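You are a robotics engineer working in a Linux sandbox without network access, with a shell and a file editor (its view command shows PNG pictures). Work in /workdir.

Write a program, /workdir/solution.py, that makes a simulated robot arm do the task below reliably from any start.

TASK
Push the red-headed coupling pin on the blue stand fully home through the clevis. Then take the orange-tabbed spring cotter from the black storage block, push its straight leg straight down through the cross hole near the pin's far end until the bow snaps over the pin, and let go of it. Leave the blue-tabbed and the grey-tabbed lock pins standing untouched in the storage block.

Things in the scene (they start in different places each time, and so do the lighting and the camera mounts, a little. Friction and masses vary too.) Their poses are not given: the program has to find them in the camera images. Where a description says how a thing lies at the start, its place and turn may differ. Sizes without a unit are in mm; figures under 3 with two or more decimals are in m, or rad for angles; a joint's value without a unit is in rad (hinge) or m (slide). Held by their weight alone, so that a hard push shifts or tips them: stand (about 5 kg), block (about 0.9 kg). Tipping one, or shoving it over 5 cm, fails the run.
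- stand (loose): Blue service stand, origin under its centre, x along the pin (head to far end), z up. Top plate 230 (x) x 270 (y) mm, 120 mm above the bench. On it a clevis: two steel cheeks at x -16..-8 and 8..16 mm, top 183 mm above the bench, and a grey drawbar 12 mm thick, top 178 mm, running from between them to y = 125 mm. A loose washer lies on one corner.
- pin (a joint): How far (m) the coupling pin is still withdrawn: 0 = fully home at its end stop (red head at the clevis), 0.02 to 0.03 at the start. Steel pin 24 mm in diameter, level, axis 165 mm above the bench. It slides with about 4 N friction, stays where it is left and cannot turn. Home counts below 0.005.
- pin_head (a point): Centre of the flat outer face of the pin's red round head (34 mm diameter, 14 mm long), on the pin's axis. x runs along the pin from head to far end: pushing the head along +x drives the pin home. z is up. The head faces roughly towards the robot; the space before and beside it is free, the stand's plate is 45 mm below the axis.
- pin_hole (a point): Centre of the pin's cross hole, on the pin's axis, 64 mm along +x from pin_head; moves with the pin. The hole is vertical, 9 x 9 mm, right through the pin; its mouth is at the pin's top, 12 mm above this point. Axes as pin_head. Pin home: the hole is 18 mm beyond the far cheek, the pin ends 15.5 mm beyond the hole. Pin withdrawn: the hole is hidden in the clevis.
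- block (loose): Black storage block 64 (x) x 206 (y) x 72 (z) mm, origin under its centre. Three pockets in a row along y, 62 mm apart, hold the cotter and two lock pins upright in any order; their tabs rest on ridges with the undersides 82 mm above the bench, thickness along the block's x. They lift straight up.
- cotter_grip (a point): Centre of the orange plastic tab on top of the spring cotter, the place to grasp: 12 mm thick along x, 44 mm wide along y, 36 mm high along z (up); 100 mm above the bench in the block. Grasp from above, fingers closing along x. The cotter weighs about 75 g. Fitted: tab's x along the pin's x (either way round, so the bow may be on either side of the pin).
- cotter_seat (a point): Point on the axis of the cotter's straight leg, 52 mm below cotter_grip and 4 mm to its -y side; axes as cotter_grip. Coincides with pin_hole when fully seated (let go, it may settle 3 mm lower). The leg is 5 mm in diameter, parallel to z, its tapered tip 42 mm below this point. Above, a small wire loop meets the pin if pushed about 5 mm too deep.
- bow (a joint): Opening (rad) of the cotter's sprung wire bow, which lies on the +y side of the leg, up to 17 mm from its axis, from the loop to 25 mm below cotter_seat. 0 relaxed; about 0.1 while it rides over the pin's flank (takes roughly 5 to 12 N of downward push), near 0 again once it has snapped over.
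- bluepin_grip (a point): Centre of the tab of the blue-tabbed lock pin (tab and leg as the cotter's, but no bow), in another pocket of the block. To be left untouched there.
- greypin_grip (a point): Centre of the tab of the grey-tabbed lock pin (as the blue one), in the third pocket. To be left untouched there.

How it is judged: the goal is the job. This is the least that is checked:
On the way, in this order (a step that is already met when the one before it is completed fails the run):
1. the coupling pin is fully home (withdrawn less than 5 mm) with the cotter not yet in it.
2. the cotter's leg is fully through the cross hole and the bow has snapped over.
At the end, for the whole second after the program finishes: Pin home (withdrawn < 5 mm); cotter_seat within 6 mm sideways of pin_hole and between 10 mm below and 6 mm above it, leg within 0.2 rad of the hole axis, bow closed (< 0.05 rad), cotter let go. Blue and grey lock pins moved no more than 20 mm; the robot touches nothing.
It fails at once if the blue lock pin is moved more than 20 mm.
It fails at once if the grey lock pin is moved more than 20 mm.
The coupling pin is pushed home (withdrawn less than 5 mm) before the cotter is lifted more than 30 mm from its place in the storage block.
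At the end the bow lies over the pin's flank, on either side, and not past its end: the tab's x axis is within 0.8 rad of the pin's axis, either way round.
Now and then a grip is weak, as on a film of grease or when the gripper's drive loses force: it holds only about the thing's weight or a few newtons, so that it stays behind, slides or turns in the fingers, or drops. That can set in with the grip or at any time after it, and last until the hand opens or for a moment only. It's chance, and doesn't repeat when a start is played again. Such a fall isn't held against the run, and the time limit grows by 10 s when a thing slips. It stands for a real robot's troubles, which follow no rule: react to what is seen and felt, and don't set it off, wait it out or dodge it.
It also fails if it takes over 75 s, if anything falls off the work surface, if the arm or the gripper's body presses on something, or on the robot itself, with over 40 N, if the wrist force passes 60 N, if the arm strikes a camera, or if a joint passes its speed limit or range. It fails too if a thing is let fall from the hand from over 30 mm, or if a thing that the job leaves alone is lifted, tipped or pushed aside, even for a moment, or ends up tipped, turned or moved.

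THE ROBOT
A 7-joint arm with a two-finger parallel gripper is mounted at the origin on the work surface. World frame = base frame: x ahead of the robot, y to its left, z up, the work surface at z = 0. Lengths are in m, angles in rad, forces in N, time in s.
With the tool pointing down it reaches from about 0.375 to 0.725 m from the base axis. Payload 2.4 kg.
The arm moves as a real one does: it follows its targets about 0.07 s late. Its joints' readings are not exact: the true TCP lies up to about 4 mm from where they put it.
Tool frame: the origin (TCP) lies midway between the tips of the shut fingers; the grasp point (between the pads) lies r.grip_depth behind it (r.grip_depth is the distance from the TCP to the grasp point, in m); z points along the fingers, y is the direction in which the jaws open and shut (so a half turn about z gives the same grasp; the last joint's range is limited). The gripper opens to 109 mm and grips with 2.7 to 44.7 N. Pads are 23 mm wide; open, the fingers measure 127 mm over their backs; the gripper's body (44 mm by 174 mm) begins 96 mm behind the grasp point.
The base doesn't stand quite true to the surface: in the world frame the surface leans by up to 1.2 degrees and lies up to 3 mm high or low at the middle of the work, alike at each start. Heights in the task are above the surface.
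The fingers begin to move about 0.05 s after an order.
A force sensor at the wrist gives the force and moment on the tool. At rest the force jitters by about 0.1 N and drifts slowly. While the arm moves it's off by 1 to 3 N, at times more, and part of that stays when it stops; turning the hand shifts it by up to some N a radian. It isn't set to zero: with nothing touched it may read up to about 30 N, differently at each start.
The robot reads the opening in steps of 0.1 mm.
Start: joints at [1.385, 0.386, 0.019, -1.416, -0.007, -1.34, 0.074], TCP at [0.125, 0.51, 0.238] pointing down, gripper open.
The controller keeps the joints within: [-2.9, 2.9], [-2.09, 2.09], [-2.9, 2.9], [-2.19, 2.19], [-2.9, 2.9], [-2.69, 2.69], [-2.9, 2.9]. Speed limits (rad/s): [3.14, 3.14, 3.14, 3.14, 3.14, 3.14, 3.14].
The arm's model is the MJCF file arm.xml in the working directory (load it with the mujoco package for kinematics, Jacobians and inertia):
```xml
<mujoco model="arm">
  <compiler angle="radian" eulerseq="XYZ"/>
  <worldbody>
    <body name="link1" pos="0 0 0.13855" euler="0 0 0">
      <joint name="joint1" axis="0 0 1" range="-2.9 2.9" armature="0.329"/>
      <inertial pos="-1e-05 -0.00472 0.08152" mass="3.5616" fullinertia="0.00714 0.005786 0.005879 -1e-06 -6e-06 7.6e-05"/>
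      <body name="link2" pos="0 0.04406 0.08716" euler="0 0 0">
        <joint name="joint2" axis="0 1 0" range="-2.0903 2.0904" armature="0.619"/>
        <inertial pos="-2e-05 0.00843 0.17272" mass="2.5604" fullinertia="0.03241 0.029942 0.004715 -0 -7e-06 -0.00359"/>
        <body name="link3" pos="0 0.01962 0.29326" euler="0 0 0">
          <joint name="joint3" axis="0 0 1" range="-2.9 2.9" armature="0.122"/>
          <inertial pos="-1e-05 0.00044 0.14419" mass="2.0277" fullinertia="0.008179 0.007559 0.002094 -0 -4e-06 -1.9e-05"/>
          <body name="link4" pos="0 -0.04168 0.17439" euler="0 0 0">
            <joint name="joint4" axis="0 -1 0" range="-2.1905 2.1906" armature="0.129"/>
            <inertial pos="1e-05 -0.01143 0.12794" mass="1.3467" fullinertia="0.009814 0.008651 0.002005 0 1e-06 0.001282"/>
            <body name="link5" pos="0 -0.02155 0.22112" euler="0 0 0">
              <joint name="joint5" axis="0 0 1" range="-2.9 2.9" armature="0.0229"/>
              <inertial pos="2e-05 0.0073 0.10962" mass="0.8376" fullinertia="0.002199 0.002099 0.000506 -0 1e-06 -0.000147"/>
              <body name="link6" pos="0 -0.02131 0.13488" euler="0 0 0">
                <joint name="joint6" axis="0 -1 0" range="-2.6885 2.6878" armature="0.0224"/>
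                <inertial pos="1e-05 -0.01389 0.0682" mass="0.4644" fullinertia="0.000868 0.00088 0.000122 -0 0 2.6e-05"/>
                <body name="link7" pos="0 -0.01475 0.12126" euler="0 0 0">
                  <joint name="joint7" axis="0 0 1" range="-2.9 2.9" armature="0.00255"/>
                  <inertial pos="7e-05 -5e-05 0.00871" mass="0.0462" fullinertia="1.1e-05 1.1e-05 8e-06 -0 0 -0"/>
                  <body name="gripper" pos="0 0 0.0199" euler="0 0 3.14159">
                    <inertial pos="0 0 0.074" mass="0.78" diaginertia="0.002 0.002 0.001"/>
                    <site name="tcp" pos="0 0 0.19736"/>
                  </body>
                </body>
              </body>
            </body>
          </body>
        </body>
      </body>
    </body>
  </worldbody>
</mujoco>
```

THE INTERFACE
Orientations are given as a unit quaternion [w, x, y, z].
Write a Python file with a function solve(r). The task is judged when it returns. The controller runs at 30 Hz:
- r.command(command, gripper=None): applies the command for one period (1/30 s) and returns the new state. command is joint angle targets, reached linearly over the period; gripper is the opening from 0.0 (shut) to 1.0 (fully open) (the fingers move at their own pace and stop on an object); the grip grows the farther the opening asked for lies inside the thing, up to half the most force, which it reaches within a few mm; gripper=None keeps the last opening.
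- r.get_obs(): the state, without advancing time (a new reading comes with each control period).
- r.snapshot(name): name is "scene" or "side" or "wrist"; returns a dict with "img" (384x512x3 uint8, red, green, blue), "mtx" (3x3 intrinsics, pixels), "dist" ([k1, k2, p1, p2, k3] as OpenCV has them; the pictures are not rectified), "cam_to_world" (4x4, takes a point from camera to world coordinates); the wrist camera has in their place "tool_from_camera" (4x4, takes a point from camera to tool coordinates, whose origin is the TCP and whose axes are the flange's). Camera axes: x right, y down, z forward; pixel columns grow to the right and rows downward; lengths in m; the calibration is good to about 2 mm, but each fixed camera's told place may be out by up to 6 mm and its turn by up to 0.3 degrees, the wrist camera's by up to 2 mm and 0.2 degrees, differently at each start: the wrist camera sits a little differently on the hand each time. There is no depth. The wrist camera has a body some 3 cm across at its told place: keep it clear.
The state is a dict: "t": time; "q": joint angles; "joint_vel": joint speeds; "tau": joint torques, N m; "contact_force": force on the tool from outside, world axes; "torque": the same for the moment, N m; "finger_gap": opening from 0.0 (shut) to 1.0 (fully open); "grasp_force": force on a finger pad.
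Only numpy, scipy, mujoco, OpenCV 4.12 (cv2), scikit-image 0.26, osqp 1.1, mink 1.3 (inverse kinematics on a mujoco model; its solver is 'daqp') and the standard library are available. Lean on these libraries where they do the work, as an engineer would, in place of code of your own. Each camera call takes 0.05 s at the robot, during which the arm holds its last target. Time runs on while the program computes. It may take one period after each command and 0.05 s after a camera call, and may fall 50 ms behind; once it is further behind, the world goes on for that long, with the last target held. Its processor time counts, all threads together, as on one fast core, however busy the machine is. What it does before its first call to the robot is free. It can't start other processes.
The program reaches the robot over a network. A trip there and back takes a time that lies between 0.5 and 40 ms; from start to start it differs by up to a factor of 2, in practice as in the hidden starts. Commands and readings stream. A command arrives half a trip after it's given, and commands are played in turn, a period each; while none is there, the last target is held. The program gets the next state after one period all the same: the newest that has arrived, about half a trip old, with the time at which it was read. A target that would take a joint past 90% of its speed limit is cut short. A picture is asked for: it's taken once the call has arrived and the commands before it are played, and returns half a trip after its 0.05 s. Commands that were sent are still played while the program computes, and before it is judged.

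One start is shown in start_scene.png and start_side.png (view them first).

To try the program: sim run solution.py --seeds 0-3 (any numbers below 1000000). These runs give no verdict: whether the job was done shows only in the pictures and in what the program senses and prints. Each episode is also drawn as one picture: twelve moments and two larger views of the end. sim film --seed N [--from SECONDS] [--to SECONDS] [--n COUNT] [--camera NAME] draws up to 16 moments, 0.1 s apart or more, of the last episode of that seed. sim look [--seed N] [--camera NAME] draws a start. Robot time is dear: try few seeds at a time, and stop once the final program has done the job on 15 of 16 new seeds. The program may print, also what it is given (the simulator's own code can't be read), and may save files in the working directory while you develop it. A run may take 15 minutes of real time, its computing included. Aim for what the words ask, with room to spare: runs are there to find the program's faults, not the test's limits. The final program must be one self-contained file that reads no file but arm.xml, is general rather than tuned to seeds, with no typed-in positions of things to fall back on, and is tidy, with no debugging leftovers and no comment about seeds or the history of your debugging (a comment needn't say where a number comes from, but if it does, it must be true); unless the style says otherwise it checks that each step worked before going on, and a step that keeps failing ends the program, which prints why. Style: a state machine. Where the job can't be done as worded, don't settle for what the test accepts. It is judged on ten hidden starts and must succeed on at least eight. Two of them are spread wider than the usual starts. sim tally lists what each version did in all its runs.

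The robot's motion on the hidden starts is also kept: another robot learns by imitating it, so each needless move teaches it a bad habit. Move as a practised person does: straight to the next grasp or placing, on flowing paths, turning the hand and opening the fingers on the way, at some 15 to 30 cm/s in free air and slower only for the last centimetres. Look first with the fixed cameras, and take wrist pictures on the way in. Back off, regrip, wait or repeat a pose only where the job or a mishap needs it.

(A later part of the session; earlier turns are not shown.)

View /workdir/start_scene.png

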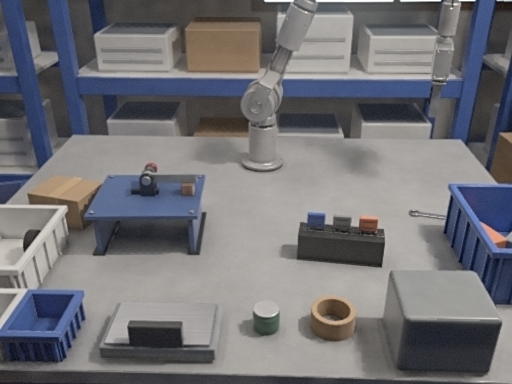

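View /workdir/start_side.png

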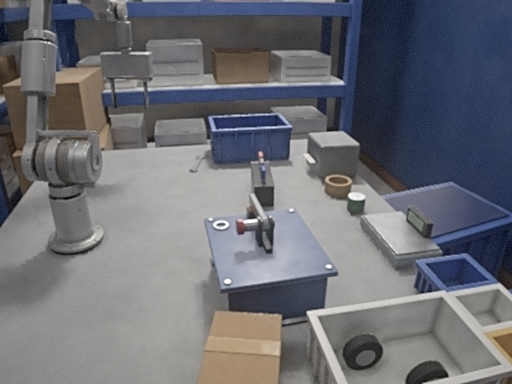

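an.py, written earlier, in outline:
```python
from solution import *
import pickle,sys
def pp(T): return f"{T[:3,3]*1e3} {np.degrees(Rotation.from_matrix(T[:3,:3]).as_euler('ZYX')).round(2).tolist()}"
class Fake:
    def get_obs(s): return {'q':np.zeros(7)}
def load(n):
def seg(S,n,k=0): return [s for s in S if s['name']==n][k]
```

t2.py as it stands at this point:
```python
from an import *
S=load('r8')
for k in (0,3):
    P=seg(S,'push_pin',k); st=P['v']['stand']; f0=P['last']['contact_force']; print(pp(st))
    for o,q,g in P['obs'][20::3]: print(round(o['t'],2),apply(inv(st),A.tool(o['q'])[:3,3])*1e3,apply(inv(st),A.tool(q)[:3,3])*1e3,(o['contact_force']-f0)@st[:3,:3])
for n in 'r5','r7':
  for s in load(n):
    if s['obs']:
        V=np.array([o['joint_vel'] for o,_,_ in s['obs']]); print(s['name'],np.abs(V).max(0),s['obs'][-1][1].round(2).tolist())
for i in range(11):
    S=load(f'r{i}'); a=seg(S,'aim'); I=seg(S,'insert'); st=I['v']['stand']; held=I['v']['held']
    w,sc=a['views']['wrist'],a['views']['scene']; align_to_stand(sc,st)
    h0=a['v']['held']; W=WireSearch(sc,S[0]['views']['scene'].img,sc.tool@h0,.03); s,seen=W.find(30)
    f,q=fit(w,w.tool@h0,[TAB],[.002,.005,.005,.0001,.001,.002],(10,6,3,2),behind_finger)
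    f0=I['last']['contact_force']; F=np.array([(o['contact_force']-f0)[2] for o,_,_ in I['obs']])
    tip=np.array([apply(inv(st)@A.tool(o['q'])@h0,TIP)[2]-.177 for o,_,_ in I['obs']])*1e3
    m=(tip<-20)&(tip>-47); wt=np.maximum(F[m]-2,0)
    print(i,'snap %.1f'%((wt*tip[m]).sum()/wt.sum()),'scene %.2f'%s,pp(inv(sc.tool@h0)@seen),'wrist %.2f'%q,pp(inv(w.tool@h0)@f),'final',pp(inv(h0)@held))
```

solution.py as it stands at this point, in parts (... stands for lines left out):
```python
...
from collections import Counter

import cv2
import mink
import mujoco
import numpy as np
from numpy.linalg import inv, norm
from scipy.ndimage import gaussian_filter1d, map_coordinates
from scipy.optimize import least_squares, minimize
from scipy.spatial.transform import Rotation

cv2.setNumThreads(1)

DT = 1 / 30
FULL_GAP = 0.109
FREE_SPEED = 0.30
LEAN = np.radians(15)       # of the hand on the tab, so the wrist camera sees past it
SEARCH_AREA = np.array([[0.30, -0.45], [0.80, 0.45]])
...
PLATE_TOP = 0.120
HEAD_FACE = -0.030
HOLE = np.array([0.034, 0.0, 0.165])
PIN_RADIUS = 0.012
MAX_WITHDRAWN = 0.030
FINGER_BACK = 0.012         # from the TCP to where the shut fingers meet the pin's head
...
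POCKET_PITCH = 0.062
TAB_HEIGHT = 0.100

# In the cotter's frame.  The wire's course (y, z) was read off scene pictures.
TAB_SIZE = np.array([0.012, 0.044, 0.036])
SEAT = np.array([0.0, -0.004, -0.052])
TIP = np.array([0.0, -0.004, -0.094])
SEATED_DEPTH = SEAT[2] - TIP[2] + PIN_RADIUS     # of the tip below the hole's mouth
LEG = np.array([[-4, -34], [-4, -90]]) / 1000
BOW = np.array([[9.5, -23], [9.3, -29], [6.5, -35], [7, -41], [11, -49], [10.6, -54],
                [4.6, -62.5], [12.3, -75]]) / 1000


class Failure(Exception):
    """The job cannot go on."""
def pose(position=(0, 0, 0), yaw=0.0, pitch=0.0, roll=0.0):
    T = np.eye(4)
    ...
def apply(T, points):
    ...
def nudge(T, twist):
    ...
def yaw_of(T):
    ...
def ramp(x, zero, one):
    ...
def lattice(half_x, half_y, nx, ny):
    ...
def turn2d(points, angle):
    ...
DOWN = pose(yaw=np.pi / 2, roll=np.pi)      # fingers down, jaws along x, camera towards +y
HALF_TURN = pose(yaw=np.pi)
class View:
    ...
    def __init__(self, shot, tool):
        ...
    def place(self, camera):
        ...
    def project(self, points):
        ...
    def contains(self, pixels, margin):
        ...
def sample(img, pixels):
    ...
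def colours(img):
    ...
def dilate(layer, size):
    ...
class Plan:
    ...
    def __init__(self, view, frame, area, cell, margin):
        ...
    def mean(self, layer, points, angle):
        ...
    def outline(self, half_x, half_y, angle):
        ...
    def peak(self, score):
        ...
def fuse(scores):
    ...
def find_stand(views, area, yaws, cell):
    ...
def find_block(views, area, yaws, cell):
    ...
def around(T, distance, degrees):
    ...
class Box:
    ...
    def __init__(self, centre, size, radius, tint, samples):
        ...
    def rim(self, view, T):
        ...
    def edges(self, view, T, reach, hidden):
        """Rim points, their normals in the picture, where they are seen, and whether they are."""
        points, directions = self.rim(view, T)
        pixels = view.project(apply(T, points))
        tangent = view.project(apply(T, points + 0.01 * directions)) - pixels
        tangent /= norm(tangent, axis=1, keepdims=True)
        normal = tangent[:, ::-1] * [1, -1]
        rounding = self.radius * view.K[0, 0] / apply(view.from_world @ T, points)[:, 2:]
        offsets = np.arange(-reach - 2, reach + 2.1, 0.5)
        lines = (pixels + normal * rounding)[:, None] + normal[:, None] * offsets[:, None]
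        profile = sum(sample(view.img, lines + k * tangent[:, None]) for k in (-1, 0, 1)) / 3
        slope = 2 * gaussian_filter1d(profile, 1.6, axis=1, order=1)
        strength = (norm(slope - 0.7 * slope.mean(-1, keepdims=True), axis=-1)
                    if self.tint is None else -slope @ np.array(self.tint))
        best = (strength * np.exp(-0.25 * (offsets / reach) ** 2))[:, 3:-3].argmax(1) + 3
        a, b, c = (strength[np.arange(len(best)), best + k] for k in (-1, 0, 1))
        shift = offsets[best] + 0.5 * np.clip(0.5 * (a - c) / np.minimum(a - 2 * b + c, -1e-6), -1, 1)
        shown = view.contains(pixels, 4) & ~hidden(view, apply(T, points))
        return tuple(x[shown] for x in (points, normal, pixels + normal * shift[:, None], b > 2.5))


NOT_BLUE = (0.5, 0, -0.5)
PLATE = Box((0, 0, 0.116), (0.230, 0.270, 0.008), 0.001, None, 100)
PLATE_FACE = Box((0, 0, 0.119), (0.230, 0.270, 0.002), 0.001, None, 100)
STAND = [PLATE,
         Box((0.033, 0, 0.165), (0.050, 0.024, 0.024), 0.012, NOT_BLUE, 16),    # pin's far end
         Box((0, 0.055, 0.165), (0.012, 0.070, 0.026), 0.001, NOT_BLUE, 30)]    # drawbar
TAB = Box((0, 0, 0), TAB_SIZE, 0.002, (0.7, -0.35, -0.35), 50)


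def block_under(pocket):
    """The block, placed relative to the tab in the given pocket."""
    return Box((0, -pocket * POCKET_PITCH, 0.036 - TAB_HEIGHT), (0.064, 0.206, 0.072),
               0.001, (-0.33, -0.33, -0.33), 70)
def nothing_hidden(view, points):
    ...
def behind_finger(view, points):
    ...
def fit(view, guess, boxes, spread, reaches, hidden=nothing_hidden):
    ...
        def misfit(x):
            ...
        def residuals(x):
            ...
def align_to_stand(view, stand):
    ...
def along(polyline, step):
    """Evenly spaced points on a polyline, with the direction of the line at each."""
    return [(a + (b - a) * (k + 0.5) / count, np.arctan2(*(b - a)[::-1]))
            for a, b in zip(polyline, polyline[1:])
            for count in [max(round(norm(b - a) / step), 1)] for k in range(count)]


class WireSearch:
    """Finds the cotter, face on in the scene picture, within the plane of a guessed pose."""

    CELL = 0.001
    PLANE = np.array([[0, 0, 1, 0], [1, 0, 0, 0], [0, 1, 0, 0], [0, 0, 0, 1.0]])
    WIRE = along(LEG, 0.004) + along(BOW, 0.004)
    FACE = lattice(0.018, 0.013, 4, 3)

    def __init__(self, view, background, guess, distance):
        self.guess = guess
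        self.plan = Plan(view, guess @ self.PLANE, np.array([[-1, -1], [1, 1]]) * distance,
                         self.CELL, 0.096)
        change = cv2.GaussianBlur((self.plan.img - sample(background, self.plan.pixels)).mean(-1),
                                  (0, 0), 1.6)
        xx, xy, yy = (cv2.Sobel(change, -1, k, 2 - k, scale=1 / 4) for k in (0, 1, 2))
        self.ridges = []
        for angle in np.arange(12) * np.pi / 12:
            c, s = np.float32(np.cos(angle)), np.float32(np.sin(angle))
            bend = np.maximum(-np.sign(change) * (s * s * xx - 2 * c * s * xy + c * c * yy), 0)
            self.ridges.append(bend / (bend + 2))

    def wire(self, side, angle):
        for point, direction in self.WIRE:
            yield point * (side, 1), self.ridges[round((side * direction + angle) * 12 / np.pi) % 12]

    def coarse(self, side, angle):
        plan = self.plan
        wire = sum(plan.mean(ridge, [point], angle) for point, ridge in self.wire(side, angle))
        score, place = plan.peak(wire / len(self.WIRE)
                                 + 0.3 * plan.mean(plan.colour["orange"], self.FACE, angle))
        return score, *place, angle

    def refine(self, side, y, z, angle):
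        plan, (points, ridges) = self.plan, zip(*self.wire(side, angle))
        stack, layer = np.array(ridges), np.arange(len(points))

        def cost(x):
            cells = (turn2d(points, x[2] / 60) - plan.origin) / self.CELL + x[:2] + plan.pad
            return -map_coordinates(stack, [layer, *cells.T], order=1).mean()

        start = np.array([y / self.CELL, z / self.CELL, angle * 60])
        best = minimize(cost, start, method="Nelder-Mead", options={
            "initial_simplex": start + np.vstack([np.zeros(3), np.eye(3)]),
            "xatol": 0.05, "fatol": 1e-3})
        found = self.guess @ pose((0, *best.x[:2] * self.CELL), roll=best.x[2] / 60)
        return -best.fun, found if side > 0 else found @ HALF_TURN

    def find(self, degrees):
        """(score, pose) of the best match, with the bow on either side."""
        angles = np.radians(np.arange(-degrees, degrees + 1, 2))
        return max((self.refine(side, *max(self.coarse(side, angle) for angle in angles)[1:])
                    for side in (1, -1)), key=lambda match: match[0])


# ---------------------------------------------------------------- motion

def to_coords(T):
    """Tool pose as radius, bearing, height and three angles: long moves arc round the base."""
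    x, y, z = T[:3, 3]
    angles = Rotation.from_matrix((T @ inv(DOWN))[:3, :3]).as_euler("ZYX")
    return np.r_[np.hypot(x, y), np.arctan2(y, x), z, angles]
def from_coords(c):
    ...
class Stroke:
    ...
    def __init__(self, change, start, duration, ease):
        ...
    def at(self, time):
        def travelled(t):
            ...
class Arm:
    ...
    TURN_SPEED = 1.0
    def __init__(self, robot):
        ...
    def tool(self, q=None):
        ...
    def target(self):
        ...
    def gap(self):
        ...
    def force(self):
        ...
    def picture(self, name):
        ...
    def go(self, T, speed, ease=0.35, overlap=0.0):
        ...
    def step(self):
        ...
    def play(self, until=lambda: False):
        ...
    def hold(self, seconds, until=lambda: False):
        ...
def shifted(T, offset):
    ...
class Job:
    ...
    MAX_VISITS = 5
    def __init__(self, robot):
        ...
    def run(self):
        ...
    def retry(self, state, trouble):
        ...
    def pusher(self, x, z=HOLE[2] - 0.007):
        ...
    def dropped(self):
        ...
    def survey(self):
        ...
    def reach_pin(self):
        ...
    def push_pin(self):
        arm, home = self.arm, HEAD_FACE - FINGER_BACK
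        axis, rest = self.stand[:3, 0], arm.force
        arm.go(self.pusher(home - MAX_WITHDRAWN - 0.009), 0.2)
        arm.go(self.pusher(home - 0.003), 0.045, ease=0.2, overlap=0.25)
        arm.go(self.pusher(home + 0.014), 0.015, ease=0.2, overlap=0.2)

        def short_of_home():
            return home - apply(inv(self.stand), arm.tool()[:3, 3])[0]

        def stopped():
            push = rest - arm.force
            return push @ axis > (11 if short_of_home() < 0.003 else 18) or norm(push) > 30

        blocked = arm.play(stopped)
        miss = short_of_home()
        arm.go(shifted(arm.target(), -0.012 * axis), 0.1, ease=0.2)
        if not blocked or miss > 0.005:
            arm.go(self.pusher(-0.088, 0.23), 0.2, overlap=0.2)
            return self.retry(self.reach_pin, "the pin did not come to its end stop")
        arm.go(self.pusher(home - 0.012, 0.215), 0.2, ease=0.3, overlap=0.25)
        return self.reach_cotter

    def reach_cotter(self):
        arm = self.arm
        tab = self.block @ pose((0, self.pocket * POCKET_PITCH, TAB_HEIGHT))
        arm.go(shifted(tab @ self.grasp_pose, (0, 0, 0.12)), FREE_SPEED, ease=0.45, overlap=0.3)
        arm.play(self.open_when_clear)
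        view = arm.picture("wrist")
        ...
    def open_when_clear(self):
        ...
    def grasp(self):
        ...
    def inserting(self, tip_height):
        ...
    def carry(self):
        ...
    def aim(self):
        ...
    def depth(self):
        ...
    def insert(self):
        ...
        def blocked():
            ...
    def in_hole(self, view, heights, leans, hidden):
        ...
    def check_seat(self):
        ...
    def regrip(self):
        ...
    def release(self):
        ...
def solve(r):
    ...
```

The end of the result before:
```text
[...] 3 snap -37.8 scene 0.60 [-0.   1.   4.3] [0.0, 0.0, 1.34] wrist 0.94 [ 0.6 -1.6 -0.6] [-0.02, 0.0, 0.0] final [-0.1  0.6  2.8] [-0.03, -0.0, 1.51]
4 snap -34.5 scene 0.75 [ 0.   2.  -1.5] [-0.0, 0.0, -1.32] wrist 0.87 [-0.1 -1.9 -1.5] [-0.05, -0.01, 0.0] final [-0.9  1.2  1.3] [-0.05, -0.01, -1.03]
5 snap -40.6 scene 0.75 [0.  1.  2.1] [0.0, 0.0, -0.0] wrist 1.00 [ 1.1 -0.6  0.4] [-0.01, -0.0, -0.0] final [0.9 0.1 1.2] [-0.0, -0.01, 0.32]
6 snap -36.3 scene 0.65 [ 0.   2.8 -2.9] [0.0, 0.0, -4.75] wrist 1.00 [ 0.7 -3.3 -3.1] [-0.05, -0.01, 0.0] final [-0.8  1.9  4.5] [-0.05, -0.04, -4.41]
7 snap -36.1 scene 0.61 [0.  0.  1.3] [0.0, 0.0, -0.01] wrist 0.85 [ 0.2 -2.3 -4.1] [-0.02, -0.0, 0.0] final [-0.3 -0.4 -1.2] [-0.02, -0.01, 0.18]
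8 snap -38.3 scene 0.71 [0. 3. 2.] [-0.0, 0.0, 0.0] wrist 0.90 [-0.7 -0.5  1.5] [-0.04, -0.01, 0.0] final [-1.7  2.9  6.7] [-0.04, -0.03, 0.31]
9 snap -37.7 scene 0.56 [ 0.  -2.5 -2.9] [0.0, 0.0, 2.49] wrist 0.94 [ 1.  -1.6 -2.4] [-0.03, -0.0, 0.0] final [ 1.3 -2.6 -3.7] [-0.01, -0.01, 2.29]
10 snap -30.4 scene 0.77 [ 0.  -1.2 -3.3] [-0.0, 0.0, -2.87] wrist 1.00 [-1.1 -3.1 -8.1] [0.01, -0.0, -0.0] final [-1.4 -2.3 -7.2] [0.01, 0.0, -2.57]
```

```bash
cd /workdir; cat > t3.py <<'E'
from an import *
cols=[]
for i in (3,4,6,7,9,10):
    S=load(f'r{i}'); a=seg(S,'aim'); I=seg(S,'insert'); st=I['v']['stand']
    sc=a['views']['scene']; align_to_stand(sc,st); bg=S[0]['views']['scene'].img
    h0=a['v']['held']; W=WireSearch(sc,bg,sc.tool@h0,.03); s,seen=W.find(30)
    P=W.plan; b=sample(bg,P.pixels)
    f=lambda m:cv2.resize(np.rot90(m)[100:235,90:165].clip(0,255).astype(np.uint8),None,fx=4,fy=4)
    r=f(np.dstack([W.ridges[6]*255]*3))
    q=apply(inv(W.guess)@seen,[[0,*p] for p,_ in W.WIRE])[:,1:]*1e3
    for y,z in q: cv2.circle(r,(int((y+127-90+.5)*4),int((127-z-100+.5)*4)),1,(255,0,0),-1)
    cols.append(np.vstack([f(P.img),f(128+2*(P.img-b)),r]))
cv2.imwrite('pics/v.png',np.hstack(cols)[...,::-1])
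E
python t3.py
```

View /workdir/pics/v.png

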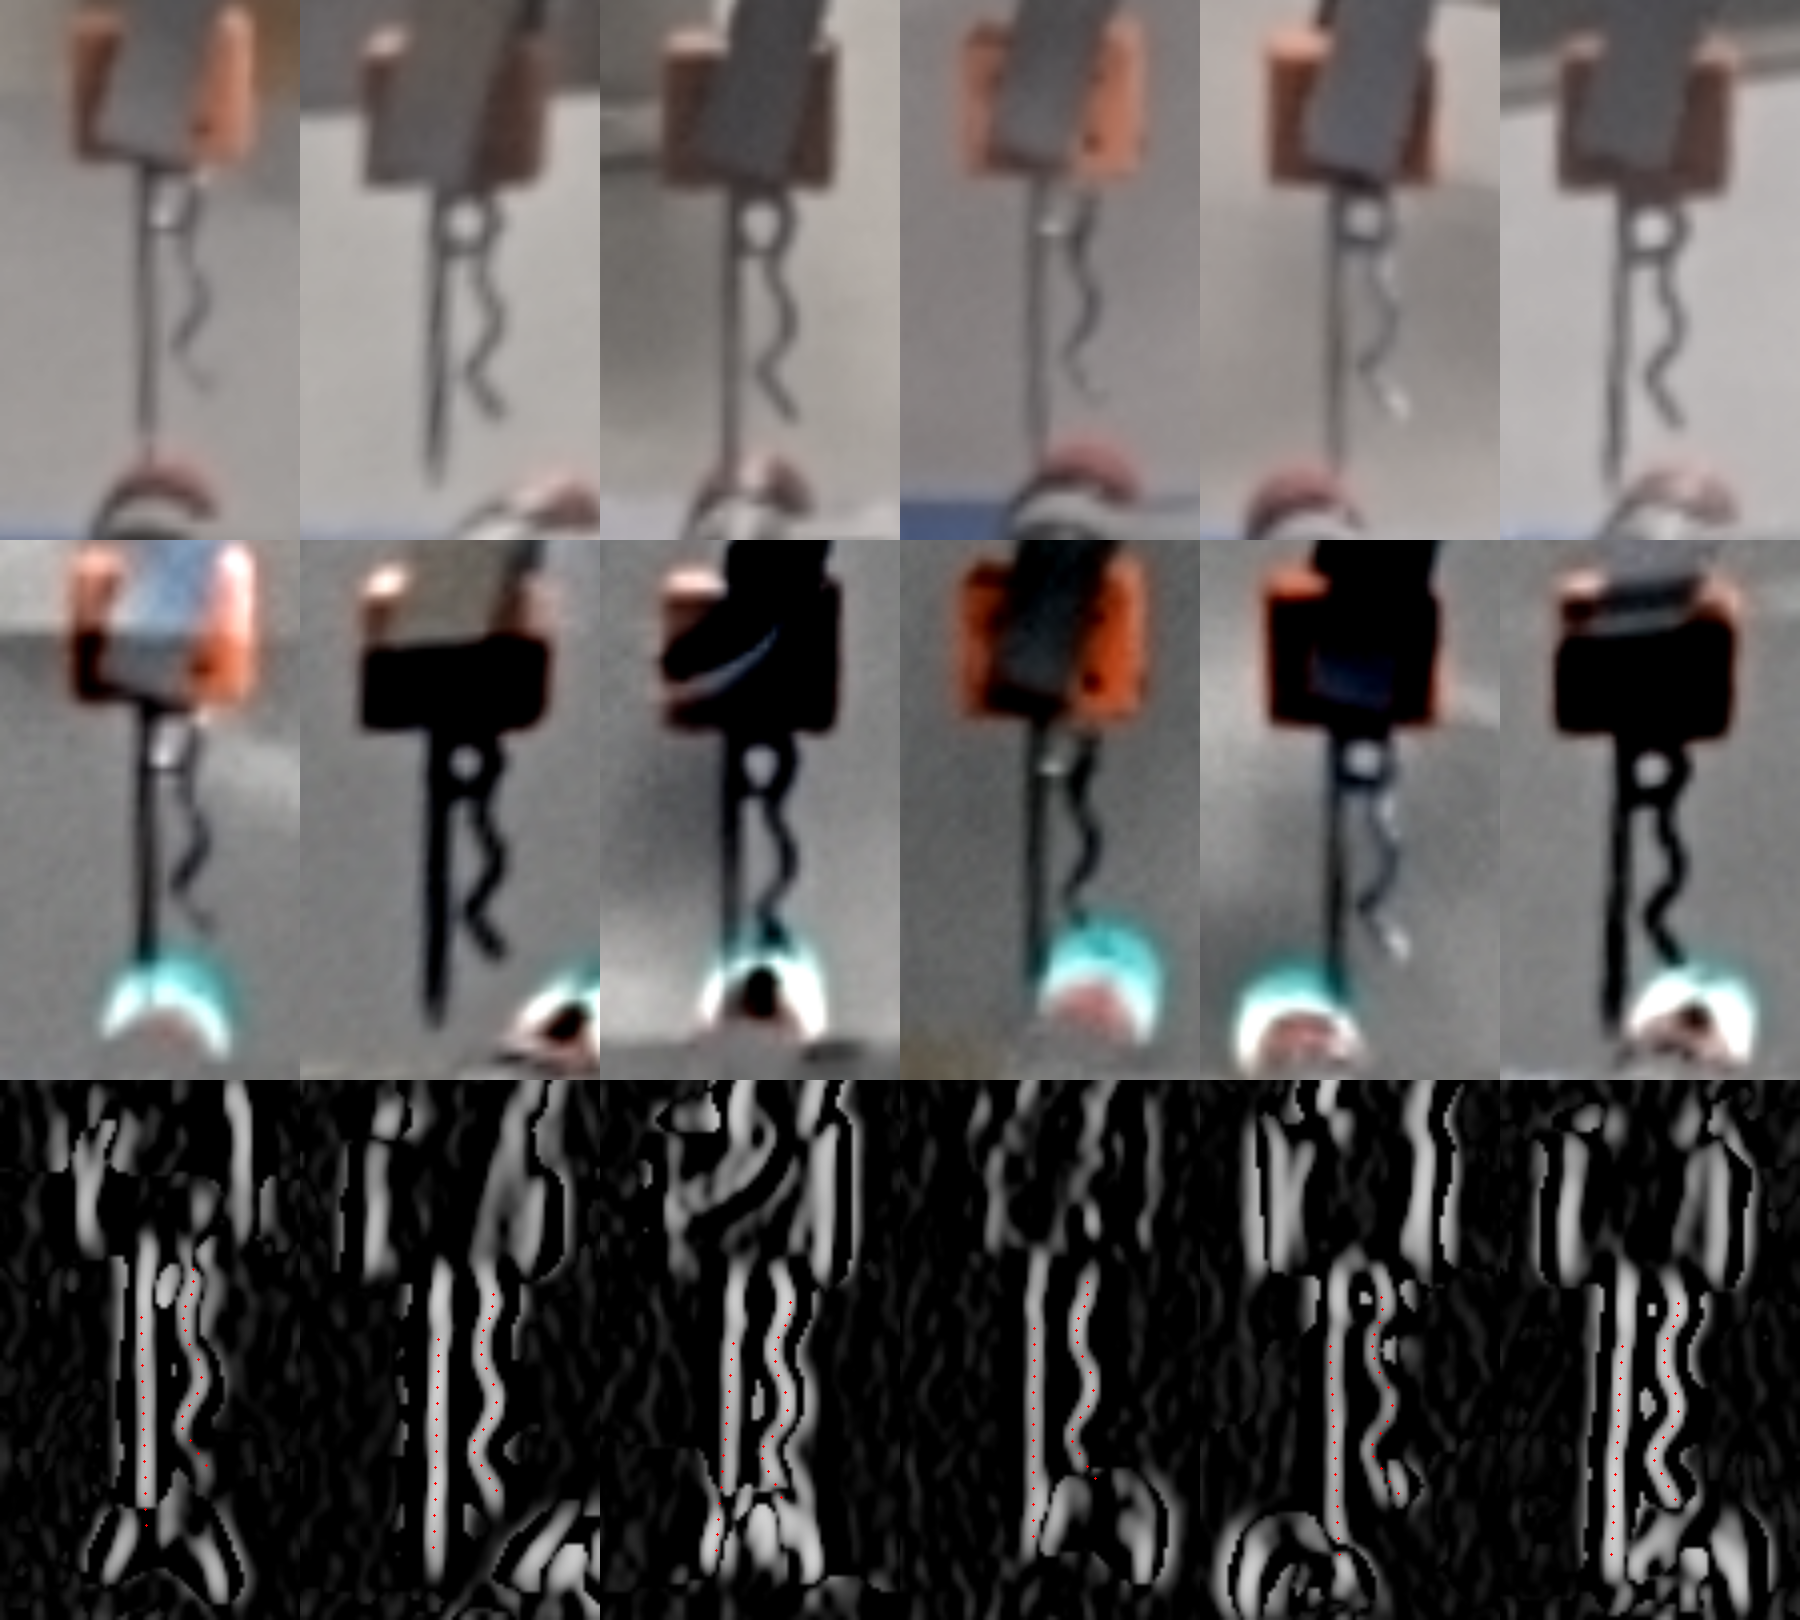

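```bash
cd /workdir; python - <<'E'
s=open('solution.py').read()
a=s.index("class WireSearch:"); b=s.index("# ---------------------------------------------------------------- motion")
s=s[:a]+'''class WireSearch:
    """Finds the cotter's wire, seen face on, within the plane of a guessed pose."""

    CELL = 0.001
    PLANE = np.array([[0, 0, 1, 0], [1, 0, 0, 0], [0, 1, 0, 0], [0, 0, 0, 1.0]])
    WIRE = along(LEG, 0.005) + along(BOW, 0.004)
    FACE = lattice(0.018, 0.013, 4, 3)

    def __init__(self, view, guess, distance):
        self.guess = guess
        self.plan = Plan(view, guess @ self.PLANE, np.array([[-1, -1], [1, 1]]) * distance,
                         self.CELL, 0.096)
        grey = cv2.GaussianBlur(self.plan.img.mean(-1), (0, 0), 1.6)
        xx, xy, yy = (cv2.Sobel(grey, -1, k, 2 - k, scale=1 / 4) for k in (0, 1, 2))
        angles = np.arange(12, dtype=np.float32) * np.pi / 12
        self.bends = [s * s * xx - 2 * c * s * xy + c * c * yy
                      for c, s in zip(np.cos(angles), np.sin(angles))]
        self.lines = {shade: [np.maximum(shade * b, 0) / (np.abs(b) + 2) for b in self.bends]
                      for shade in (1, -1)}

    @staticmethod
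    def sector(direction):
        return round(direction * 12 / np.pi) % 12

    def match(self, shade, side, angle):
        """Best place for a dark (shade 1) or bright wire with its bow on that side."""
        plan = self.plan
        wire = sum(plan.mean(self.lines[shade][self.sector(side * direction + angle)],
                             [point * (side, 1)], angle) for point, direction in self.WIRE)
        score, place = plan.peak(wire * (0.9 + 0.1 * shade) / len(self.WIRE)
                                 + 0.2 * plan.mean(plan.colour["orange"], self.FACE, angle))
        return score, place, shade, side, angle

    def find(self, angles):
        """(score, pose) of the best match, sharpened by a line fitted along the leg."""
        score, place, shade, side, angle = max(
            (self.match(shade, side, angle) for shade in (1, -1) for side in (1, -1) for angle in angles),
            key=lambda match: match[0])
        leg, across = np.linspace(*LEG, 30) * (side, 1), np.linspace(-0.003, 0.003, 61)
        grid = turn2d(leg[:, None] + across[:, None] * (1, 0), angle) + place
        cells = (grid - self.plan.origin) / self.CELL + self.plan.pad
        bend = map_coordinates(self.bends[self.sector(angle + np.pi / 2)], cells.transpose(2, 0, 1))
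        slope, offset = siegelslopes(across[(shade * bend).argmax(1)], leg[:, 1])
        found = self.guess @ pose((0, *place), roll=angle) @ pose((0, offset, 0), roll=-slope)
        return score, found if side > 0 else found @ HALF_TURN


'''+s[b:]
s=s.replace("from scipy.optimize import least_squares, minimize","from scipy.optimize import least_squares").replace("import Rotation\n","import Rotation\nfrom scipy.stats import siegelslopes\n")
s=s.replace("[[-4, -34], [-4, -90]]","[[-4, -24], [-4, -86]]").replace("TAB_SIZE, 0.002,","TAB_SIZE, 0.003,")
open('solution.py','w').write(s)
E
cat > t2.py <<'E'
from an import *
import time
for n in sys.argv[1:]:
    S=load(n); a=seg(S,'aim'); I=seg(S,'insert'); st=I['v']['stand']; held=I['v']['held']
    w,sc=a['views']['wrist'],a['views']['scene']; align_to_stand(sc,st)
    t=time.process_time()
    h0=a['v']['held']; W=WireSearch(sc,sc.tool@h0,.03); an=np.radians(range(-30,31,3)); s,seen=W.find(an); t=time.process_time()-t
    alt=[round(max(W.match(sh,sd,x)[0] for x in an),2) for sh in(1,-1) for sd in(1,-1)]
    f,q=fit(w,w.tool@h0,[TAB],[.002,.005,.005,.0001,.001,.002],(10,6,3,2),behind_finger)
    f0=I['last']['contact_force']; F=np.array([(o['contact_force']-f0)[2] for o,_,_ in I['obs']])
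    tip=np.array([apply(inv(st)@A.tool(o['q'])@h0,TIP)[2]-.177 for o,_,_ in I['obs']])*1e3
    m=(tip<-20)&(tip>-47); wt=np.maximum(F[m]-2,0)
    print(n,round(t,2),'snap %.1f'%((wt*tip[m]).sum()/wt.sum()),'scene',alt,pp(inv(sc.tool@h0)@seen),'wrist %.2f'%q,pp(inv(w.tool@h0)@f), 'final',pp(inv(h0)@held))
E
python t2.py r{0..10}
cat > t4.py <<'E'
from an import *
ims=[]
for n in (0,1,2,3,4,5,6,7,8,10):
    S=load(f'r{n}'); a=seg(S,'reach_cotter'); g=seg(S,'grasp'); v=a['views']['wrist']; C=g['v']['cotter']
    p=round(apply(inv(g['v']['block']),C[:3,3])[1]/.062); print(n,pp(C),pp(inv(g['v']['block'])@C))
    ims.append(crop(v,v.project(apply(C,[0,-p*.04,-.02])),3,v.project(apply(C,np.vstack([TAB.rim(v,C)[0],block_under(p).rim(v,C)[0]]))),(380,600)))
cv2.imwrite('pics/v.png',np.vstack([np.hstack(ims[:5]),np.hstack(ims[5:])])[...,::-1])
E
python t4.py
```

View /workdir/pics/v.png

```text
r0 0.06 snap -37.2 scene [0.79, 0.56, 0.53, 0.46] [ 0.  -0.2  0. ] [0.0, 0.0, -0.47] wrist 1.00 [ 0.3 -1.5  0.4] [-0.02, 0.0, 0.0] final [ 0.2 -2.1 -0.2] [-0.09, 0.0, 0.02]
r1 0.05 snap -36.9 scene [0.82, 0.57, 0.53, 0.49] [0.  1.9 0. ] [-0.0, 0.0, -0.39] wrist 1.00 [-1.6  0.6  0.6] [-0.04, -0.01, 0.0] final [-1.7  0.3 -0.3] [-0.07, -0.0, -0.0]
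r2 0.05 snap -37.0 scene [0.8, 0.57, 0.53, 0.48] [ 0.  -0.2 -1. ] [0.0, 0.0, -0.89] wrist 1.00 [ 0.1 -0.1  0.7] [-0.0, -0.0, -0.0] final [ 0.3 -1.7 -1.3] [-0.02, -0.0, -0.43]
r3 0.05 snap -37.8 scene [0.69, 0.5, 0.45, 0.41] [0.  2.6 4. ] [-0.0, 0.0, 0.32] wrist 0.94 [0.3 0.2 1.5] [-0.02, 0.0, 0.0] final [-0.1  0.6  2.8] [-0.03, -0.0, 1.51]
r4 0.05 snap -34.5 scene [0.75, 0.59, 0.49, 0.45] [ 0.  2. -2.] [-0.0, 0.0, -1.25] wrist 0.88 [-0.4  0.1  0.8] [-0.05, -0.01, 0.0] final [-0.9  1.2  1.3] [-0.05, -0.01, -1.03]
r5 0.05 snap -40.6 scene [0.84, 0.6, 0.56, 0.5] [0. 2. 2.] [0.0, 0.0, -0.63] wrist 1.00 [0.8 1.3 2.7] [-0.01, -0.0, -0.0] final [0.9 0.1 1.2] [-0.0, -0.01, 0.32]
r6 0.05 snap -36.3 scene [0.74, 0.54, 0.5, 0.41] [-0.   0.8 -2. ] [0.0, 0.0, -1.51] wrist 1.00 [ 0.4 -1.4 -0.8] [-0.05, -0.01, 0.0] final [-0.8  1.9  4.5] [-0.05, -0.04, -4.41]
r7 0.05 snap -36.1 scene [0.67, 0.47, 0.42, 0.37] [0. 0. 1.] [0.0, 0.0, 0.27] wrist 0.88 [-0.1 -0.4 -1.8] [-0.02, -0.0, 0.0] final [-0.3 -0.4 -1.2] [-0.02, -0.01, 0.18]
r8 0.05 snap -38.3 scene [0.8, 0.59, 0.54, 0.47] [0.  3.7 1. ] [-0.0, 0.0, -0.5] wrist 0.91 [-1.   1.4  3.8] [-0.04, -0.01, 0.0] final [-1.7  2.9  6.7] [-0.04, -0.03, 0.31]
r9 0.05 snap -37.7 scene [0.58, 0.44, 0.38, 0.35] [ 0.   0.8 -2. ] [0.0, 0.0, -0.49] wrist 0.94 [0.7 0.4 0.1] [-0.03, -0.0, 0.0] final [ 1.3 -2.6 -3.7] [-0.01, -0.01, 2.29]
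r10 0.05 snap -30.4 scene [0.78, 0.59, 0.52, 0.44] [ 0.  -0.8 -3. ] [0.0, 0.0, -3.0] wrist 1.00 [-1.4 -1.2 -5.6] [0.01, -0.0, -0.0] final [-1.4 -2.3 -7.2] [0.01, 0.0, -2.57]
0 [ 465.9 -133.1  104.9] [30.07, -0.35, -0.61] [  1.3  68.5 104.9] [0.07, -0.35, -0.61]
1 [616.7 248.6 104.3] [-14.91, -0.79, -0.26] [ -2.4  -0.  104.3] [1.09, -0.79, -0.26]
2 [ 552.1 -158.7  106.5] [-11.51, -0.72, 0.05] [  0.3 -58.9 106.5] [0.49, -0.72, 0.05]
3 [543.1 198.7 102.2] [2.82, 0.07, -0.94] [  1.1   1.6 102.2] [0.82, 0.07, -0.94]
4 [530.6 110.8 102.3] [-15.83, -0.94, 0.05] [ -2.  -53.5 102.3] [2.17, -0.94, 0.05]
5 [592.6 360.8  99.2] [-1.56, -0.85, 0.47] [-1.7 60.8 99.2] [2.44, -0.85, 0.47]
6 [ 478.9 -157.6  107.1] [13.68, -0.74, -0.02] [ -1.4 -54.5 107.1] [1.68, -0.74, -0.02]
7 [576.6 120.9 106.3] [-33.48, -0.27, 0.25] [  1.7 -60.7 106.3] [2.52, -0.27, 0.25]
8 [457.8 178.9 100.6] [22.43, -0.99, -0.51] [ -2.4  -0.3 100.6] [2.43, -0.99, -0.51]
10 [ 592.7 -110.9  106.3] [17.61, -0.56, -0.04] [ -2.3  65.  106.3] [-0.39, -0.56, -0.04]
```

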